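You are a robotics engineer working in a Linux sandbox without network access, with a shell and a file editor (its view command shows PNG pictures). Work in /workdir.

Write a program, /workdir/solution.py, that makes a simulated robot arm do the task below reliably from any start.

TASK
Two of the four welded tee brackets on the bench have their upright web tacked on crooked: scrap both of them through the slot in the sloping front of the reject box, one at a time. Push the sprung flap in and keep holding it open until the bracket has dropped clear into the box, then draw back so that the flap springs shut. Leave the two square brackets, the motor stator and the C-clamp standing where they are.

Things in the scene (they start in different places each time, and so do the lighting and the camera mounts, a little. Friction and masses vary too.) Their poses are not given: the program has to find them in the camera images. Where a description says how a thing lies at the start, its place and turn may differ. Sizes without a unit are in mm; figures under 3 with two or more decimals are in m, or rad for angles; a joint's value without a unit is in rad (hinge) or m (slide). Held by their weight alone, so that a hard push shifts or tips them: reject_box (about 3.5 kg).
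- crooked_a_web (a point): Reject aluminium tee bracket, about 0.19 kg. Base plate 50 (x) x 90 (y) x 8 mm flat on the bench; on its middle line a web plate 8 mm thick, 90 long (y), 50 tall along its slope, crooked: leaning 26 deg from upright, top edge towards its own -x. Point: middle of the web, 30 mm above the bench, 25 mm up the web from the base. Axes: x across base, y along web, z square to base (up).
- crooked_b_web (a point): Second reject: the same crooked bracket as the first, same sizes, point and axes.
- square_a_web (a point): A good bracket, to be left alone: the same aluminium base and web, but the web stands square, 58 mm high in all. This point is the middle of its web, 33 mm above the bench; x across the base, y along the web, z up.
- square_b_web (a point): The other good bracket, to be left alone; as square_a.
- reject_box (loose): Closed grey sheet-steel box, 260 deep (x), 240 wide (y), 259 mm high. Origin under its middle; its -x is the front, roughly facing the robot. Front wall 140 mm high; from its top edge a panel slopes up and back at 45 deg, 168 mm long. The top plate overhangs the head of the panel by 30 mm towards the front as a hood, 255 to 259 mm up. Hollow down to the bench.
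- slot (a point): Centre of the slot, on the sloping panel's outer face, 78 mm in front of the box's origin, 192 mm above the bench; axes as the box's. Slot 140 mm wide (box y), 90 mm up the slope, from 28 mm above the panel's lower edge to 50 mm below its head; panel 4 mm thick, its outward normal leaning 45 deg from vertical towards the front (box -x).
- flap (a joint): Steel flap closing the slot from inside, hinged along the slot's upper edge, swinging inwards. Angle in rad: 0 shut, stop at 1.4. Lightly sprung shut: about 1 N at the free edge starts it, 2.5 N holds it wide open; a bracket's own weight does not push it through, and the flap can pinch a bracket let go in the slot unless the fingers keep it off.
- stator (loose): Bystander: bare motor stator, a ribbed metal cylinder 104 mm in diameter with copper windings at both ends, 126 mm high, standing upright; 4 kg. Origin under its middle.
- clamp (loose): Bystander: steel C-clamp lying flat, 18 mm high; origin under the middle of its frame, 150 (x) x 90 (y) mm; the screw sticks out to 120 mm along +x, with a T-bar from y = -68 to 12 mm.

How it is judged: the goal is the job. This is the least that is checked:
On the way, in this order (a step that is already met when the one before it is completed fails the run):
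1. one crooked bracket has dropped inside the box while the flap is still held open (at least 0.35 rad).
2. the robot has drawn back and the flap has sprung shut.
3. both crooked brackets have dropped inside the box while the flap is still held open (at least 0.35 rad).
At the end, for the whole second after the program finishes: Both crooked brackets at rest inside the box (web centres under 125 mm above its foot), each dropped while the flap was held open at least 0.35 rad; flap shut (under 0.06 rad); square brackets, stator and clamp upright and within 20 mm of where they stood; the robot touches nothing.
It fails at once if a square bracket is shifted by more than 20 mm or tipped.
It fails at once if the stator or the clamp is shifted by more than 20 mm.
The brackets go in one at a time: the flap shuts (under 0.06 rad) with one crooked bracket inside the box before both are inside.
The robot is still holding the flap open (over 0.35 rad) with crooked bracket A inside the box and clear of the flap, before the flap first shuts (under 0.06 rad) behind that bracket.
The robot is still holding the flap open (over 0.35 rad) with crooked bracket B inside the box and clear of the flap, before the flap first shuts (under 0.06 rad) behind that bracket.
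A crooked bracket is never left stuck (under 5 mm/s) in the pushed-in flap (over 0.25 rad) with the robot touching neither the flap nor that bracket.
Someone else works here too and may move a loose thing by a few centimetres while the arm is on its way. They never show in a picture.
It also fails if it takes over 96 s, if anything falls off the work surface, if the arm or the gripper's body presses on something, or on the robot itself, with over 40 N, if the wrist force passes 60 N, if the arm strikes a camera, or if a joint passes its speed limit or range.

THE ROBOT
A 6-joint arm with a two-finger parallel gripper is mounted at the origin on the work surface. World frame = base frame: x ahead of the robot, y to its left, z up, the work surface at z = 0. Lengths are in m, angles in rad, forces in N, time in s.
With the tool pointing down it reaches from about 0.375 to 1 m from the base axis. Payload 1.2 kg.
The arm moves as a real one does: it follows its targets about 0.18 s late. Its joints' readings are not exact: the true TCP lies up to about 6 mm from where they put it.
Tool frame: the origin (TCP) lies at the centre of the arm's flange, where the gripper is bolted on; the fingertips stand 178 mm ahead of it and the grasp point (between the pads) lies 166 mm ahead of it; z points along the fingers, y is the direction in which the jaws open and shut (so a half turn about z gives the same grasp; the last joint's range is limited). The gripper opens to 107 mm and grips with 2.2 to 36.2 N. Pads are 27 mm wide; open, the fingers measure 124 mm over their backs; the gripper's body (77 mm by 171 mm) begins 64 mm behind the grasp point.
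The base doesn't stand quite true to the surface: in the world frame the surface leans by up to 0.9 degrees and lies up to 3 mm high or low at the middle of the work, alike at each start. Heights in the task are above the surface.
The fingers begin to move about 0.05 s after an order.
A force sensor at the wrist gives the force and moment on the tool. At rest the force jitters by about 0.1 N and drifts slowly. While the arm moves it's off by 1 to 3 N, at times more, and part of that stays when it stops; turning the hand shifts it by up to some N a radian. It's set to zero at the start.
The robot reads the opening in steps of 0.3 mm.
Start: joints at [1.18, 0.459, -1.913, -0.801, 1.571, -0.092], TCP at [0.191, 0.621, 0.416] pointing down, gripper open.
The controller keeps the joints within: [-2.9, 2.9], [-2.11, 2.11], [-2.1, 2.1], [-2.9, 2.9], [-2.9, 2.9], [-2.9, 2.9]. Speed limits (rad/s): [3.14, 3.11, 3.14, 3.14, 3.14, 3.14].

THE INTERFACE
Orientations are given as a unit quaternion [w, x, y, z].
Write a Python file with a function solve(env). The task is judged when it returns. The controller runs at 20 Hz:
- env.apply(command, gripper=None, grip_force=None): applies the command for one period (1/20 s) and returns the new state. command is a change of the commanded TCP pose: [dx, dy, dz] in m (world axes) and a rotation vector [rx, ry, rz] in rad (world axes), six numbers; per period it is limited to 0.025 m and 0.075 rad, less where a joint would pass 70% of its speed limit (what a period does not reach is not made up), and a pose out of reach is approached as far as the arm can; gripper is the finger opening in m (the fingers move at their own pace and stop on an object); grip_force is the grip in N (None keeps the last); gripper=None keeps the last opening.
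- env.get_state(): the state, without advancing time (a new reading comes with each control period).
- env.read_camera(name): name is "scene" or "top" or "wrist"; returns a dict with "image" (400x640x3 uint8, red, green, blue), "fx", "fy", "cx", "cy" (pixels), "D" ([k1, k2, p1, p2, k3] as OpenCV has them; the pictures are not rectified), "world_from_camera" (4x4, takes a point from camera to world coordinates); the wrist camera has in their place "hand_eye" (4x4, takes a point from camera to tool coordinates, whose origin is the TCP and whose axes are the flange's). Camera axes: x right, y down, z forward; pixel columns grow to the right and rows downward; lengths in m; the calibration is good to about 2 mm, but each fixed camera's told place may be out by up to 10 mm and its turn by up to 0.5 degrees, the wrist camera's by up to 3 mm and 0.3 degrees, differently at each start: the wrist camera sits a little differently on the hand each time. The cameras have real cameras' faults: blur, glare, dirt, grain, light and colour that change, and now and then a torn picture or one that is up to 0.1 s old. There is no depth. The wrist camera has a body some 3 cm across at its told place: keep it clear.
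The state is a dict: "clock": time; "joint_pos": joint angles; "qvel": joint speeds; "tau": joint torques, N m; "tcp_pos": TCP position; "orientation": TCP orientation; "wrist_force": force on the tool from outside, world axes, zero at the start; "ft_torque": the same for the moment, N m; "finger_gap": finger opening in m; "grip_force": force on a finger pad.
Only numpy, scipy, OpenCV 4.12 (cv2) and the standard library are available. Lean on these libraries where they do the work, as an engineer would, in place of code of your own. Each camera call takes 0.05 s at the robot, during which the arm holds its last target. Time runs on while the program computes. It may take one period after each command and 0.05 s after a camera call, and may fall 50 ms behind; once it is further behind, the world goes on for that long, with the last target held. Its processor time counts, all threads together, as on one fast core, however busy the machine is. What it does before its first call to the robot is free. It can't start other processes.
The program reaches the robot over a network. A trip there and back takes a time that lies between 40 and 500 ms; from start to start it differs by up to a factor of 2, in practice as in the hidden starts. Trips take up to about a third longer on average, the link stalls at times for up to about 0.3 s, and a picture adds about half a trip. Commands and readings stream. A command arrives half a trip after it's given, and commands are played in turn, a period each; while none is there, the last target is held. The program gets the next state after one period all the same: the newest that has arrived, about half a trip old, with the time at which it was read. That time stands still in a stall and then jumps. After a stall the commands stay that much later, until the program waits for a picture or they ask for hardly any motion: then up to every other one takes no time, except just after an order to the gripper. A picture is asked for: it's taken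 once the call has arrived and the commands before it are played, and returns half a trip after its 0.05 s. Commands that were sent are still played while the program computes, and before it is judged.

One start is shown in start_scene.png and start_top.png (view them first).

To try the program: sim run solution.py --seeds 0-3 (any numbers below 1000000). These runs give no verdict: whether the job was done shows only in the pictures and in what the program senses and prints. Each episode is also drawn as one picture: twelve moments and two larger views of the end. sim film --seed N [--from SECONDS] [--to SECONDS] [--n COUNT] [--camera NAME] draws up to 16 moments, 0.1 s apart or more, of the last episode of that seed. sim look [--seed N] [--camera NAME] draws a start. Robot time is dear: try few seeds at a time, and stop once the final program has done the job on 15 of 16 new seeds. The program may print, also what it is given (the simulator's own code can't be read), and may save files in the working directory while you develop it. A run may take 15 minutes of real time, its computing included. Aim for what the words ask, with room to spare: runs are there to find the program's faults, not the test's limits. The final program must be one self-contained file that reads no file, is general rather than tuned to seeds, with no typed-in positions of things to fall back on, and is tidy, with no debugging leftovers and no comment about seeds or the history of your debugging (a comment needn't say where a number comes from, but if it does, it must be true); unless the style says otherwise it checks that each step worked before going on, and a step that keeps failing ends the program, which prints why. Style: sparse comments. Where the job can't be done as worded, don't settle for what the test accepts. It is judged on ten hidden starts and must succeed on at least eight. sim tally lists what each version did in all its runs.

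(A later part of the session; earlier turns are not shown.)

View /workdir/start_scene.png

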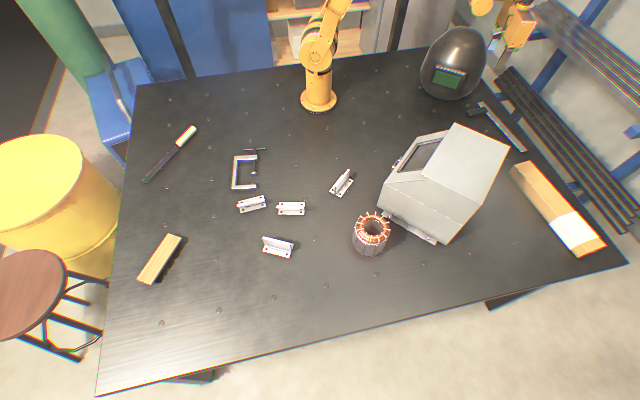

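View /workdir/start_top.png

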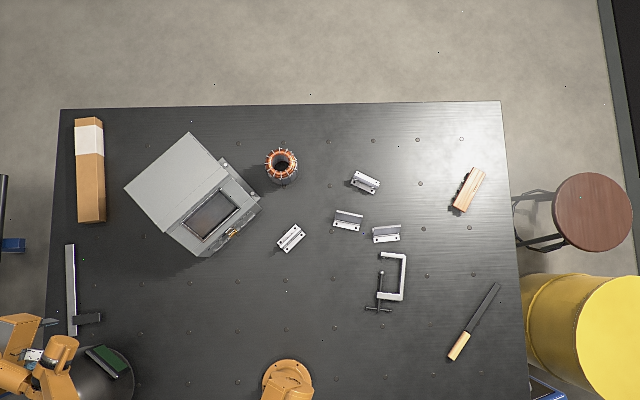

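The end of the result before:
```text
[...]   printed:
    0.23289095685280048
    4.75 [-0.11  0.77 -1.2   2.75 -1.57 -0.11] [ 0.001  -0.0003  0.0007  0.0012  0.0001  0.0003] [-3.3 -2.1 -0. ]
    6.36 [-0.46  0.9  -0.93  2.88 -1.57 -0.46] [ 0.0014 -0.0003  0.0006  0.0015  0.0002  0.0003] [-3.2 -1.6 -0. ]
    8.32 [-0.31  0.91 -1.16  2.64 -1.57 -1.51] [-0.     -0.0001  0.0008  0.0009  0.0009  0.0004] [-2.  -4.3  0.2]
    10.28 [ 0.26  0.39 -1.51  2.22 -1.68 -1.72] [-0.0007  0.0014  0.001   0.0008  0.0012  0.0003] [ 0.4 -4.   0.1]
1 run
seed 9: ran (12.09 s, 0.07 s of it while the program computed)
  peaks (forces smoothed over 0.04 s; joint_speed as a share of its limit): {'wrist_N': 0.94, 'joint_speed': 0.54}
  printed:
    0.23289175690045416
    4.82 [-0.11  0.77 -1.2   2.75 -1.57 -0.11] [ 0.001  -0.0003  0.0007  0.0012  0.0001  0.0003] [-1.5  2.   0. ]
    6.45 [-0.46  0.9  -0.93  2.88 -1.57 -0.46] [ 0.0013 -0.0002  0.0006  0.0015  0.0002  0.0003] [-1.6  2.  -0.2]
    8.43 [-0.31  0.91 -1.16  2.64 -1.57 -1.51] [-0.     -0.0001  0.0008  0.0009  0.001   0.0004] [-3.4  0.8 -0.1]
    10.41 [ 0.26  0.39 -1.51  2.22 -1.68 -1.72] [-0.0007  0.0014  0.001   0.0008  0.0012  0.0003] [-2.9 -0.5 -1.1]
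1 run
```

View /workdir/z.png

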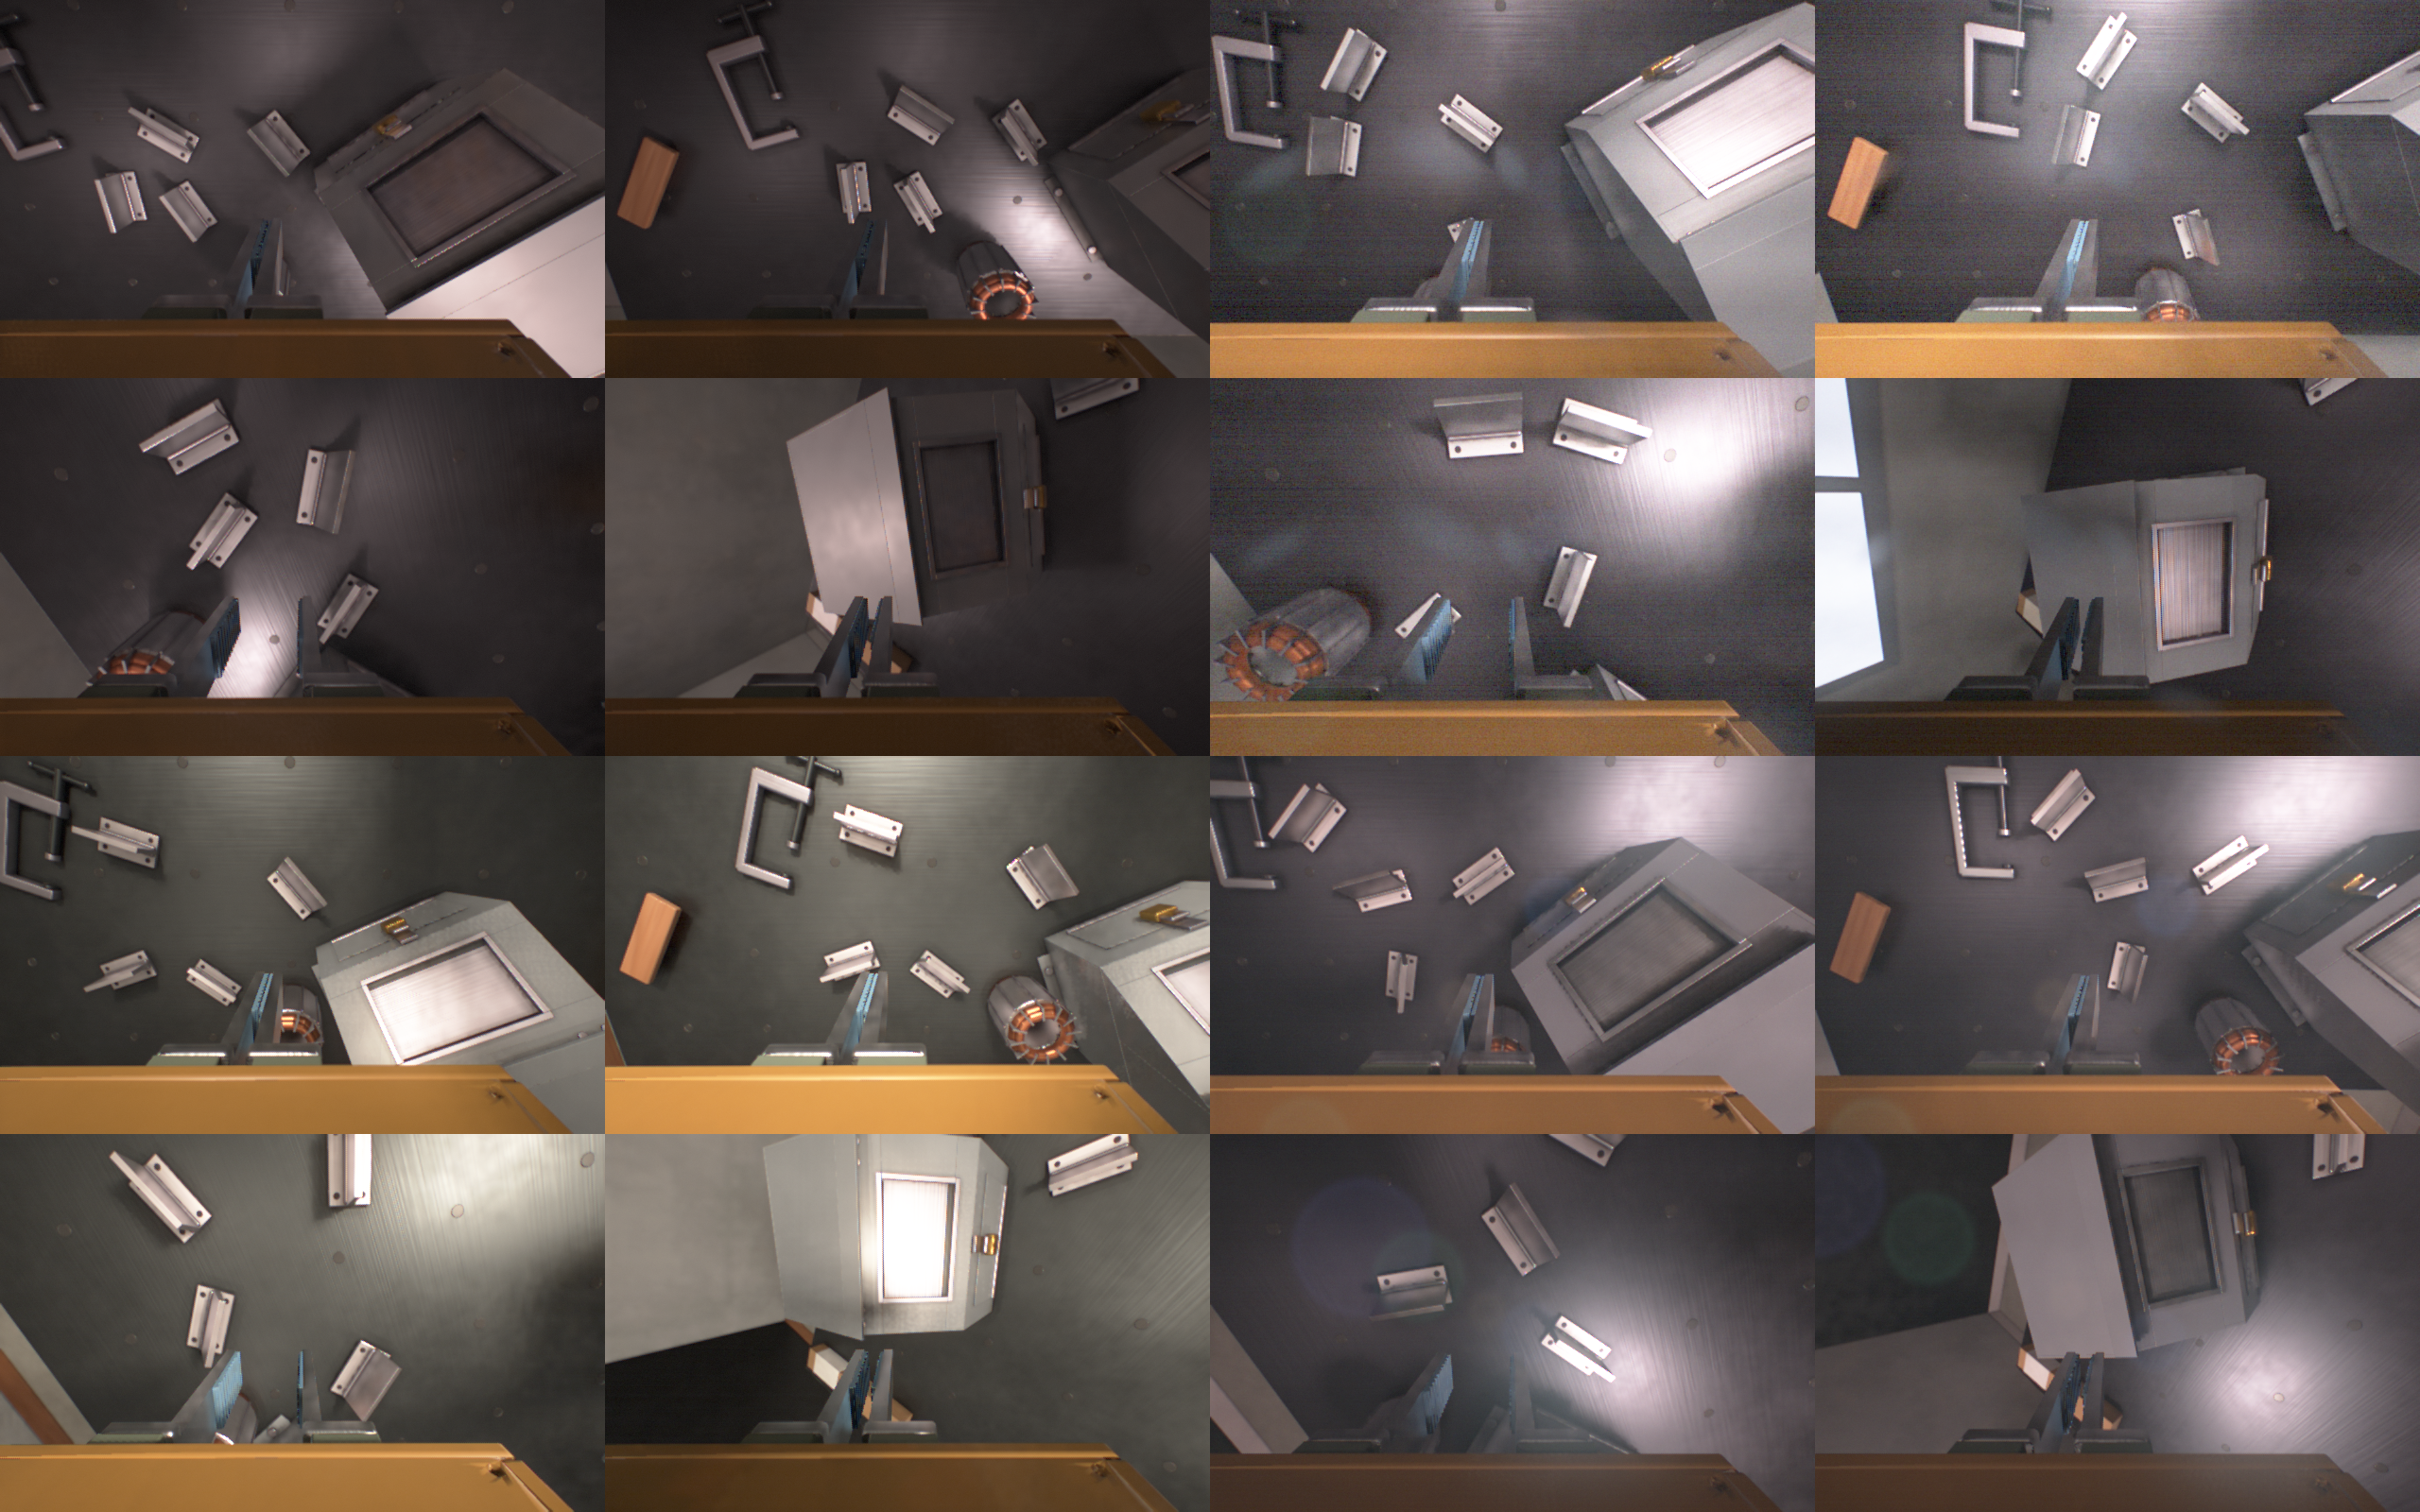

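```bash
cd /workdir; cat > dev/a_head.py <<'E'
"""Scrap the two crooked tee brackets through the sprung flap of the reject box."""
import itertools

import cv2
import numpy as np
from scipy.interpolate import PchipInterpolator
from scipy.spatial.transform import Rotation

cv2.setNumThreads(1)

# Arm
AXES = np.array([[0, 0, 1], [0, 1, 0], [0, -1, 0], [0, 1, 0], [0, 0, 1], [0, -1, 0]], float)
SHOULDER, UPPER, FORE, SIDE, WRIST, FLANGE = 0.2636, 0.5184, 0.3792, 0.06, 0.1538, 0.0402
LINKS = np.array([[0, 0, SHOULDER], [0, 0, UPPER], [0, 0, FORE], [0, SIDE, WRIST], [0, -FLANGE, 0], [0, 0, 0]])
TOOL_AXES = np.array([[0, -1, 0], [0, 0, -1], [1, 0, 0]], float)
Q_MAX = np.array([2.9, 2.11, 2.1, 2.9, 2.9, 2.9]) - 0.03
GRASP, TIP, BODY, FINGER = 0.166, 0.178, 0.102, 0.0085

LEAN = np.radians(26)


class Failure(Exception):
    pass


def rot(vector):
    return Rotation.from_rotvec(vector).as_matrix()


def pose(R=np.eye(3), p=(0, 0, 0)):
    T = np.eye(4)
    T[:3, :3], T[:3, 3] = R, p
    return T


def standing(place):
    """Pose of an upright thing from (x, y, z, yaw)."""
    c, s = np.cos(place[3]), np.sin(place[3])
    return pose([[c, -s, 0], [s, c, 0], [0, 0, 1]], place[:3])


def transform(T, points):
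    return points @ T[:3, :3].T + T[:3, 3]


def grid(*axes):
    return np.stack(np.meshgrid(*axes, indexing="ij"), -1).reshape(-1, len(axes))

E
cat > dev/b_vis.py <<'E'

# ---------------------------------------------------------------- shapes

class Shape:
    """Convex prisms along y (an anticlockwise x-z outline and a half length each) with drawn lines."""

    def __init__(self, prisms, step, lines=()):
        self.solids, self.corners, edges = [], [], list(lines)
        for outline, half in prisms:
            a = np.insert(np.array(outline, float), 1, 0, axis=1)
            b, y = np.roll(a, -1, axis=0), np.array([0, half, 0])
            normals = np.cross([0, 1, 0], b - a)
            normals /= np.linalg.norm(normals, axis=1, keepdims=True)
            self.solids.append((np.vstack([normals, [0, 1, 0], [0, -1, 0]]), np.r_[(normals * a).sum(1), half, half]))
            self.corners.append(np.vstack([a - y, a + y]))
            edges += [*zip(a - y, a + y), *zip(a - y, b - y), *zip(a + y, b + y)]
        points, tangents = [], []
        for a, b in np.array(edges):
            length = np.linalg.norm(b - a)
            n = max(1, round(length / step))
            points.append(a + np.outer((np.arange(n) + 0.5) / n, b - a))
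            tangents.append(np.tile((b - a) / length, (n, 1)))
        self.points, self.tangents = np.vstack(points), np.vstack(tangents)

    def visible(self, eye):
        seen = np.ones(len(self.points), bool)
        for normals, offsets in self.solids:
            rate = (eye - self.points) @ normals.T + 1e-12
            t = (offsets - 3e-4 - self.points @ normals.T) / rate
            seen &= np.where(rate < 0, t, 0).max(1).clip(0) >= np.where(rate > 0, t, 1).min(1)
        return seen

    def distance(self, points):
        """A lower bound of each point's distance from the shape."""
        return np.min([(points @ n.T - d).max(-1) for n, d in self.solids], axis=0)


def slab(x0, x1, z0, z1):
    return [(x0, z0), (x1, z0), (x1, z1), (x0, z1)]


def loop(points):
    return list(zip(points, np.roll(points, -1, axis=0)))


def bracket_shape(lean):
    up, across = np.array([-np.sin(lean), np.cos(lean)]), 0.004 * np.array([np.cos(lean), np.sin(lean)])
    root, foot = np.array([0, 0.008]), np.array([0.004 / np.cos(lean), 0])
    web = [root - foot, root + foot, root + 0.05 * up + across, root + 0.05 * up - across]
    turn = np.arange(8) * np.pi / 4
    hole = HOLE_R * np.c_[np.cos(turn), np.sin(turn), 0 * turn]
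    holes = [e for c in grid([-HOLE_X, HOLE_X], [-HOLE_Y, HOLE_Y], [0.008]) for e in loop(hole + c)]
    shape = Shape([(slab(-0.025, 0.025, 0, 0.008), 0.045), (web, 0.045)], 0.006, holes)
    keep = shape.points[:, 2] > 0.005
    shape.points, shape.tangents = shape.points[keep], shape.tangents[keep]
    return shape


# Panel frame in the box: origin at the slot's centre, x up the slope, z the inward normal.
PANEL = pose(rot([0, -np.pi / 4, 0]) @ np.diag([1, -1, -1]), [-0.0784, 0, 0.1916])


def box_shape():
    frames = [loop(transform(PANEL, np.array([[-s, -w, -h], [s, -w, -h], [s, w, -h], [-s, w, -h]])))
              for s, w, h in SLOT_RIMS]
    body = [(-0.13, 0), (0.13, 0), (0.13, 0.259), (-0.011, 0.259), (-0.13, 0.14)]
    shape = Shape([(body, 0.12), (slab(-0.041, 0.13, 0.255, 0.259), 0.12)], 0.012, sum(frames, []))
    keep = shape.points[:, 2] > 0.03
    shape.points, shape.tangents = shape.points[keep], shape.tangents[keep]
    return shape


HOLE_X, HOLE_Y, HOLE_R = 0.017, 0.032, 0.004
SLOT_RIMS = [(0.045, 0.07, 0.001)]
CROOKED, SQUARE, BOX = bracket_shape(LEAN), bracket_shape(0), box_shape()


# ---------------------------------------------------------------- vision

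def edge_field(grey, sigma, valid):
    """Edge direction as a double-angle vector, of length about 1 on an edge whatever its contrast."""
    grey = cv2.GaussianBlur(grey, (0, 0), sigma)
    gx, gy = cv2.Scharr(grey, -1, 1, 0) / 32, cv2.Scharr(grey, -1, 0, 1) / 32
    power = gx * gx + gy * gy
    floor = 6 * np.median(power[::3, ::3][valid[::3, ::3]]) + 4e-4
    scale = valid / (0.5 * power + cv2.GaussianBlur(power, (0, 0), 2.5 * sigma) + floor)
    return cv2.merge([(gx * gx - gy * gy) * scale, 2 * gx * gy * scale])


class View:
    """One rectified picture with its camera pose; `hidden` are convex point sets that block the view."""

    def __init__(self, picture, camera, hidden=()):
        K = np.array([[picture["fx"], 0, picture["cx"]], [0, picture["fy"], picture["cy"]], [0, 0, 1]])
        self.image = cv2.undistort(picture["image"], K, picture["D"]) if np.any(picture["D"]) else picture["image"]
        self.eye, self.P = camera[:3, 3], K @ np.linalg.inv(camera)[:3]
        self.grey = np.sqrt(cv2.cvtColor(self.image, cv2.COLOR_RGB2GRAY).astype(np.float32) + 4)
        mask = np.ones(self.grey.shape, np.uint8)
        for points in hidden:
            cv2.fillConvexPoly(mask, cv2.convexHull(self.project(points).astype(np.int32)), 0)
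        self.valid = cv2.erode(mask, np.ones((9, 9)), borderValue=0) > 0
        self.field = edge_field(self.grey, 0.8, self.valid)
        self.blurred = {0: self.field}

    def project(self, points):
        h = transform(self.P, points)
        return h[..., :2] / np.maximum(h[..., 2:], 0.01)

    def plan(self, image, z, origin, cell, size):
        """The picture laid out on the plane at height z: columns along x, rows along y."""
        H = self.P @ np.array([[cell, 0, origin[0]], [0, cell, origin[1]], [0, 0, z], [0, 0, 1]])
        return cv2.warpPerspective(image, H, size, flags=cv2.INTER_LINEAR | cv2.WARP_INVERSE_MAP)

    def outline(self, shape, place):
        """The shape's edge points in sight, their expected edge directions, and the share not masked."""
        T = standing(place)
        seen = shape.visible(transform(np.linalg.inv(T), self.eye))
        points, tangents = shape.points[seen], shape.tangents[seen]
        uv = self.project(transform(T, points))
        d = self.project(transform(T, points + 1e-3 * tangents)) - uv
        col, row = np.clip(uv.round().astype(int), 0, np.array(self.valid.shape[::-1]) - 1).T
        free = self.valid[row, col]
        length = np.linalg.norm(d, axis=1) + 1e-9
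        angle = 2 * np.arctan2(d[:, 1], d[:, 0])
        weight = length * free / max(length @ free, 0.4 * length.sum(), 1e-9)
        normal = -np.c_[np.cos(angle), np.sin(angle)] * weight[:, None]
        return points[free], normal[free].astype(np.float32), length @ free / max(length.sum(), 1e-9)

    def scores(self, shape, place, offsets, blur=0):
        """How well the shape's edges match the picture at place + each offset."""
        points, normal, _ = self.outline(shape, place)
        if not len(points):
            return np.zeros(len(offsets))
        if blur not in self.blurred:
            self.blurred[blur] = cv2.GaussianBlur(self.field, (0, 0), blur)
        places = place + offsets
        c, s = np.cos(places[:, 3:]), np.sin(places[:, 3:])
        X, Y, Z, W = self.P.T
        P = np.stack([c * X + s * Y, c * Y - s * X, Z + 0 * c, places[:, :3] @ self.P[:, :3].T + W], -1)
        h = P.transpose(1, 0, 2).astype(np.float32) @ np.c_[points, np.ones(len(points))].T.astype(np.float32)
        found = cv2.remap(self.blurred[blur], h[0] / h[2], h[1] / h[2], cv2.INTER_LINEAR)
        return found.reshape(len(offsets), -1) @ normal.ravel()

    def pixel(self, place):
        """Size of a pixel at that place."""
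        return np.linalg.norm(place[:3] - self.eye) / np.linalg.norm(np.cross(self.P[0, :3], self.P[2, :3]))


def polish(view, shape, place, step, height):
    """Pattern search in ever smaller steps; with `height` also along the line of sight."""
    radius = np.linalg.norm(shape.points[:, :2], axis=1).mean()
    ray = (view.eye - place[:3]) / (view.eye[2] - place[2])
    basis = np.array([[1, 0, 0, 0], [0, 1, 0, 0], [0, 0, 0, 1 / radius], [*2 * ray, 0]])
    moves = grid([0, -1, 1], [0, -1, 1], [0, -1, 1], [0, -1, 1] if height else [0]) @ basis
    pixel, level = view.pixel(place), place[2]
    for _ in range(16):
        scores = view.scores(shape, place, moves * step, int(step / pixel))
        scores[np.abs(place[2] + moves[:, 2] * step - level) > height + 1e-9] = -1
        place = place + moves[scores.argmax()] * step
        if scores.argmax() == 0:
            step /= 2
            if step < 0.2 * pixel:
                break
    return view.scores(shape, place, np.zeros((1, 4)))[0], place


def fit(view, shape, place, reach, turn, height=0.0, starts=2):
    """Best (score, place) of the shape within `reach` and `turn` of the given place."""
    radius = np.linalg.norm(shape.points[:, :2], axis=1).mean()
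    step = max(1.5 * view.pixel(place), reach / 12)
    span = lambda limit, d: np.arange(-round(limit / d), round(limit / d) + 1) * d
    offsets = grid(span(reach, step), span(reach, step), [0], span(turn, 1.5 * step / radius))
    scores = view.scores(shape, place, offsets, max(1, round(0.6 * step / view.pixel(place))))
    found = []
    for _ in range(starts):
        best = offsets[scores.argmax()]
        found.append(polish(view, shape, place + best, step / 2, height))
        scores[np.linalg.norm(offsets[:, :2] - best[:2], axis=1) < 2.1 * step] = -1
    return max(found, key=lambda f: f[0])


def peaks(score, count, radius):
    score, found = score.copy(), []
    for _ in range(count):
        found.append(cv2.minMaxLoc(score)[3])
        cv2.circle(score, found[-1], round(radius), -1e9, -1)
    return found


def rectangles(view, z, width, length, centre, span, cell, count):
    """Likeliest places (yaw within a half turn) of a level rectangle at height z."""
    origin, size = np.subtract(centre, span), tuple(int(2 * s / cell) for s in span)
    valid = cv2.erode(view.plan(view.valid.astype(np.uint8), z, origin, cell, size), np.ones((3, 3))) > 0
    if valid.sum() < 500:
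        return []
    field = cv2.GaussianBlur(edge_field(view.plan(view.grey, z, origin, cell, size), 0.7, valid), (0, 0), 0.8)
    half = int(np.hypot(width, length) / 2 / cell) + 2
    v, u = np.mgrid[-half:half + 1, -half:half + 1] * cell
    yaws, maps = np.linspace(0, np.pi, int(half * 1.2), endpoint=False), []
    for yaw in yaws:
        c, s = np.cos(yaw), np.sin(yaw)
        a, b = np.abs(u * c + v * s) - width / 2, np.abs(v * c - u * s) - length / 2
        kernel = (1 - np.abs(a) / cell).clip(0) * (b < 0) - (1 - np.abs(b) / cell).clip(0) * (a < 0)
        along = field[..., 0] * float(np.cos(2 * yaw)) + field[..., 1] * float(np.sin(2 * yaw))
        maps.append(cv2.filter2D(along, -1, kernel.astype(np.float32), borderType=cv2.BORDER_CONSTANT))
    maps = np.array(maps)
    return [np.array([*(origin + cell * np.array([i, j])), 0, yaws[maps[:, j, i].argmax()]])
            for i, j in peaks(maps.max(0), count, 0.6 * width / cell)]

E
cat > dev/t1.py <<'E'
import pickle,sys,time
exec(open('dev/a_head.py').read()+open('dev/b_vis.py').read())
def mkview(c):
    if 'hand_eye' not in c: return View(c,c['world_from_camera'])
    s=c['state'];T=pose(Rotation.from_quat(s['orientation'],scalar_first=True).as_matrix(),s['tcp_pos']);g=s['finger_gap']/2
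    hid=[grid([-.0385,.0],[-.09,.2],[.06,.102]),grid([-.014,.014],[g,g+.009],[.1,.178]),grid([-.014,.014],[-g,-g-.009],[.1,.178])]
    hid[0]=grid([-.0385,.021],[-.0855,.0855],[.06,.102])
    hid+=[grid([-.016,.016],[k*g,k*(g+.034)],[.1,.113]) for k in(1,-1)]
    return View(c,T@c['hand_eye'],[transform(T,h) for h in hid])
def draw(im,v,shape,place,col,k=2):
    for p in v.project(transform(standing(place),v.outline(shape,place)[0])): cv2.circle(im,tuple(int(x) for x in (p+.5)*k),1,col,-1)
def big(v,k=2): return cv2.resize(np.where(v.valid[...,None],v.image,v.image//2+np.uint8([0,0,60]))[...,::-1],None,fx=k,fy=k,interpolation=cv2.INTER_CUBIC)
np.set_printoptions(precision=3,suppress=True,linewidth=170)
E
cat > dev/t2.py <<'E'
exec(open('dev/t1.py').read())
out=[];rect=[]
for f in ['s0','s1','s2','s3','s4']:
    pics=pickle.load(open(f'data/{f}.pkl','rb'))[1];row=[]
    for c in (pics[0],pics[1],pics[3],pics[4]):
        t=time.process_time();v=mkview(c);im=big(v)
        cs=rectangles(v,.008,.05,.09,(.6,-.1),(.3,.4),.0025,10);t1=time.process_time()-t;res=[]
        for p in cs:
            r=[fit(v,sh,p+[0,0,0,d],.024,.12) for sh,d in((SQUARE,0),(CROOKED,0),(CROOKED,np.pi))]
            k=np.argmax([x[0] for x in r]);res.append((r[k][0],k,r[k][1],np.array([x[0] for x in r])))
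        print(f,c['name'],round(t1,2),round(time.process_time()-t,2));res.sort(key=lambda x:-x[0]);done=[]
        for s,k,p,a in res:
            if any(np.linalg.norm(p[:2]-d[:2])<.05 for d in done) or len(done)>4:continue
            done.append(p);print('   ',k,p,a);draw(im,v,CROOKED if k else SQUARE,p,(0,0,255) if k else (0,255,0))
            if c is pics[4] and s>.35:
                T=standing(p);H=v.P@T@np.array([[.00025,0,-.04],[0,.00025,-.06],[0,0,.008],[0,0,1]])
                rect.append(cv2.warpPerspective(v.image[...,::-1],H,(320,480),flags=cv2.INTER_CUBIC|cv2.WARP_INVERSE_MAP))
        row.append(im)
    out.append(np.hstack(row[2:]))
cv2.imwrite('z.png',np.vstack(out[:2]));cv2.imwrite('z2.png',np.hstack(rect[:6]))
E
python3 dev/t2.py
```

View /workdir/z.png

View /workdir/z2.png

```text
s0 scene 0.21 0.42
    0 [ 0.641 -0.329  0.     2.09 ] [0.508 0.415 0.354]
    2 [ 0.469 -0.192  0.     5.255] [0.265 0.276 0.498]
    0 [ 0.599 -0.151  0.     0.205] [0.482 0.373 0.405]
    2 [ 0.472 -0.068  0.     5.057] [0.25  0.254 0.455]
    0 [ 0.531 -0.447  0.     1.933] [0.37  0.279 0.221]
s0 top 0.2 0.38
    2 [ 0.451 -0.175  0.     5.268] [0.465 0.459 0.675]
    2 [ 0.455 -0.051  0.     5.039] [0.441 0.525 0.627]
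    0 [ 0.622 -0.311  0.     2.096] [0.55  0.439 0.437]
    0 [ 0.581 -0.134  0.     0.203] [0.536 0.515 0.503]
    2 [0.559 0.229 0.    3.95 ] [0.387 0.253 0.437]
s0 wrist 0.2 0.62
    0 [ 0.633 -0.322  0.     2.092] [0.723 0.482 0.529]
    2 [ 0.463 -0.186  0.     5.245] [0.36  0.312 0.658]
    0 [ 0.593 -0.146  0.     0.188] [0.657 0.425 0.498]
    2 [ 0.467 -0.064  0.     5.024] [0.351 0.341 0.466]
    1 [ 0.5   -0.397  0.     1.915] [0.355 0.413 0.331]
s0 wrist 0.25 1.24
    0 [ 0.593 -0.144  0.     0.198] [0.691 0.428 0.468]
    0 [ 0.632 -0.32   0.     2.116] [0.637 0.467 0.477]
    2 [ 0.463 -0.184  0.     5.237] [0.454 0.424 0.568]
    2 [ 0.468 -0.063  0.     5.003] [0.358 0.376 0.436]
s1 scene 0.32 0.51
    2 [ 0.525 -0.203  0.     5.727] [0.386 0.338 0.656]
    1 [ 0.532 -0.016  0.     2.259] [0.412 0.568 0.395]
    0 [ 0.633 -0.294  0.     1.655] [0.534 0.374 0.405]
    0 [ 0.651 -0.179  0.     2.091] [0.489 0.361 0.29 ]
    0 [ 0.519 -0.464  0.     1.852] [0.336 0.261 0.205]
s1 top 0.2 0.38
    1 [ 0.529 -0.022  0.     2.259] [0.39  0.577 0.511]
    0 [ 0.65  -0.186  0.     2.093] [0.561 0.474 0.465]
    0 [ 0.63  -0.301  0.     1.652] [0.547 0.447 0.422]
    2 [ 0.521 -0.211  0.     5.764] [0.403 0.462 0.545]
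    2 [0.688 0.174 0.    3.784] [0.284 0.254 0.409]
s1 wrist 0.2 0.64
    2 [ 0.508 -0.179  0.     5.745] [0.45  0.369 0.707]
    0 [ 0.647 -0.177  0.     2.091] [0.69  0.46  0.485]
    0 [ 0.626 -0.289  0.     1.636] [0.674 0.465 0.424]
    1 [ 0.529 -0.014  0.     2.26 ] [0.447 0.589 0.291]
    2 [0.583 0.284 0.    3.746] [0.305 0.319 0.429]
s1 wrist 0.27 1.33
    0 [ 0.625 -0.289  0.     1.647] [0.74  0.393 0.416]
    0 [ 0.646 -0.176  0.     2.083] [0.736 0.448 0.493]
    1 [ 0.528 -0.014  0.     2.267] [0.357 0.683 0.285]
    2 [ 0.508 -0.178  0.     5.734] [0.478 0.343 0.553]
    2 [0.502 0.056 0.    3.819] [0.153 0.174 0.2  ]
s2 scene 0.35 0.55
    2 [ 0.677 -0.146  0.     5.611] [0.35  0.275 0.542]
    0 [ 0.436 -0.257  0.    -0.324] [0.512 0.299 0.318]
    2 [0.501 0.009 0.    5.437] [0.334 0.346 0.438]
    2 [ 0.656 -0.309  0.     3.504] [0.381 0.319 0.382]
    2 [ 0.436 -0.447  0.     4.35 ] [0.261 0.251 0.374]
s2 top 0.2 0.38
    2 [0.511 0.012 0.    5.437] [0.447 0.425 0.604]
    0 [ 0.438 -0.253  0.     2.817] [0.569 0.51  0.534]
    0 [ 0.654 -0.295  0.     0.323] [0.508 0.41  0.391]
    2 [ 0.68  -0.141  0.     5.632] [0.416 0.412 0.495]
    2 [0.595 0.089 0.    3.625] [0.329 0.259 0.442]
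s2 wrist 0.2 0.77
    0 [ 0.446 -0.253  0.     2.815] [0.595 0.494 0.539]
    0 [ 0.657 -0.294  0.     0.343] [0.574 0.376 0.376]
    2 [0.515 0.009 0.    5.437] [0.393 0.319 0.574]
    2 [ 0.683 -0.143  0.     5.63 ] [0.44  0.263 0.573]
    0 [0.633 0.237 0.    0.432] [0.384 0.266 0.321]
s2 wrist 0.36 1.21
    0 [ 0.446 -0.253  0.     2.837] [0.631 0.568 0.483]
    2 [0.515 0.009 0.    5.437] [0.448 0.391 0.62 ]
    2 [ 0.682 -0.142  0.     5.63 ] [0.426 0.266 0.615]
    0 [ 0.656 -0.294  0.     0.347] [0.6   0.432 0.371]
s3 scene 0.25 0.44
    2 [ 0.719 -0.059  0.     5.075] [0.303 0.25  0.456]
    2 [ 0.523 -0.059  0.     5.642] [0.324 0.289 0.358]
    1 [ 0.534 -0.4    0.     2.985] [0.274 0.336 0.236]
    0 [ 0.381 -0.379  0.     2.98 ] [0.321 0.272 0.216]
    0 [ 0.475 -0.417  0.     1.41 ] [0.311 0.222 0.185]
s3 top 0.2 0.39
    2 [ 0.714 -0.062  0.     5.075] [0.419 0.393 0.623]
    2 [ 0.497 -0.05   0.     5.679] [0.504 0.426 0.62 ]
    1 [ 0.536 -0.267  0.     1.257] [0.371 0.588 0.369]
    1 [ 0.411 -0.222  0.     0.895] [0.539 0.549 0.517]
    2 [0.64  0.193 0.    5.279] [0.296 0.332 0.358]
s3 wrist 0.2 0.66
    0 [ 0.501 -0.045  0.     2.5  ] [0.626 0.401 0.383]
    0 [ 0.416 -0.214  0.     0.931] [0.607 0.399 0.548]
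    1 [ 0.538 -0.259  0.     1.279] [0.433 0.524 0.405]
    2 [ 0.715 -0.058  0.     5.075] [0.35  0.297 0.506]
    2 [ 0.376 -0.374  0.     6.125] [0.234 0.223 0.406]
s3 wrist 0.25 1.31
    0 [ 0.499 -0.045  0.     2.508] [0.725 0.426 0.34 ]
    0 [ 0.415 -0.213  0.     0.923] [0.54  0.354 0.362]
    1 [ 0.536 -0.259  0.     1.274] [0.313 0.539 0.335]
    1 [ 0.841 -0.131  0.     1.915] [0.115 0.144 0.131]
s4 scene 0.39 0.57
    2 [ 0.67  -0.18   0.     4.504] [0.43  0.254 0.626]
    1 [ 0.516 -0.196  0.     0.278] [0.381 0.596 0.299]
    0 [ 0.492 -0.025  0.     0.604] [0.558 0.369 0.313]
    0 [ 0.411 -0.28   0.     0.765] [0.485 0.396 0.315]
    2 [ 0.509 -0.393  0.     3.105] [0.206 0.182 0.33 ]
s4 top 0.2 0.4
    1 [ 0.53  -0.196  0.     0.242] [0.38  0.557 0.496]
    2 [ 0.682 -0.182  0.     4.508] [0.347 0.331 0.541]
    2 [ 0.508 -0.026  0.     3.71 ] [0.438 0.478 0.52 ]
    2 [ 0.421 -0.28   0.     3.903] [0.448 0.428 0.506]
    1 [ 0.417 -0.411  0.     1.534] [0.29  0.338 0.271]
s4 wrist 0.2 0.64
    1 [ 0.519 -0.195  0.     0.242] [0.417 0.72  0.316]
    0 [ 0.411 -0.278  0.     0.761] [0.642 0.438 0.324]
    2 [ 0.671 -0.182  0.     4.506] [0.441 0.397 0.558]
    0 [ 0.496 -0.027  0.     0.585] [0.55  0.479 0.379]
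    1 [ 0.456 -0.39   0.     1.534] [0.283 0.333 0.288]
s4 wrist 0.25 1.23
    1 [ 0.518 -0.196  0.     0.242] [0.449 0.6   0.387]
    0 [ 0.495 -0.029  0.     0.589] [0.544 0.426 0.382]
    2 [ 0.668 -0.184  0.     4.499] [0.468 0.422 0.537]
```

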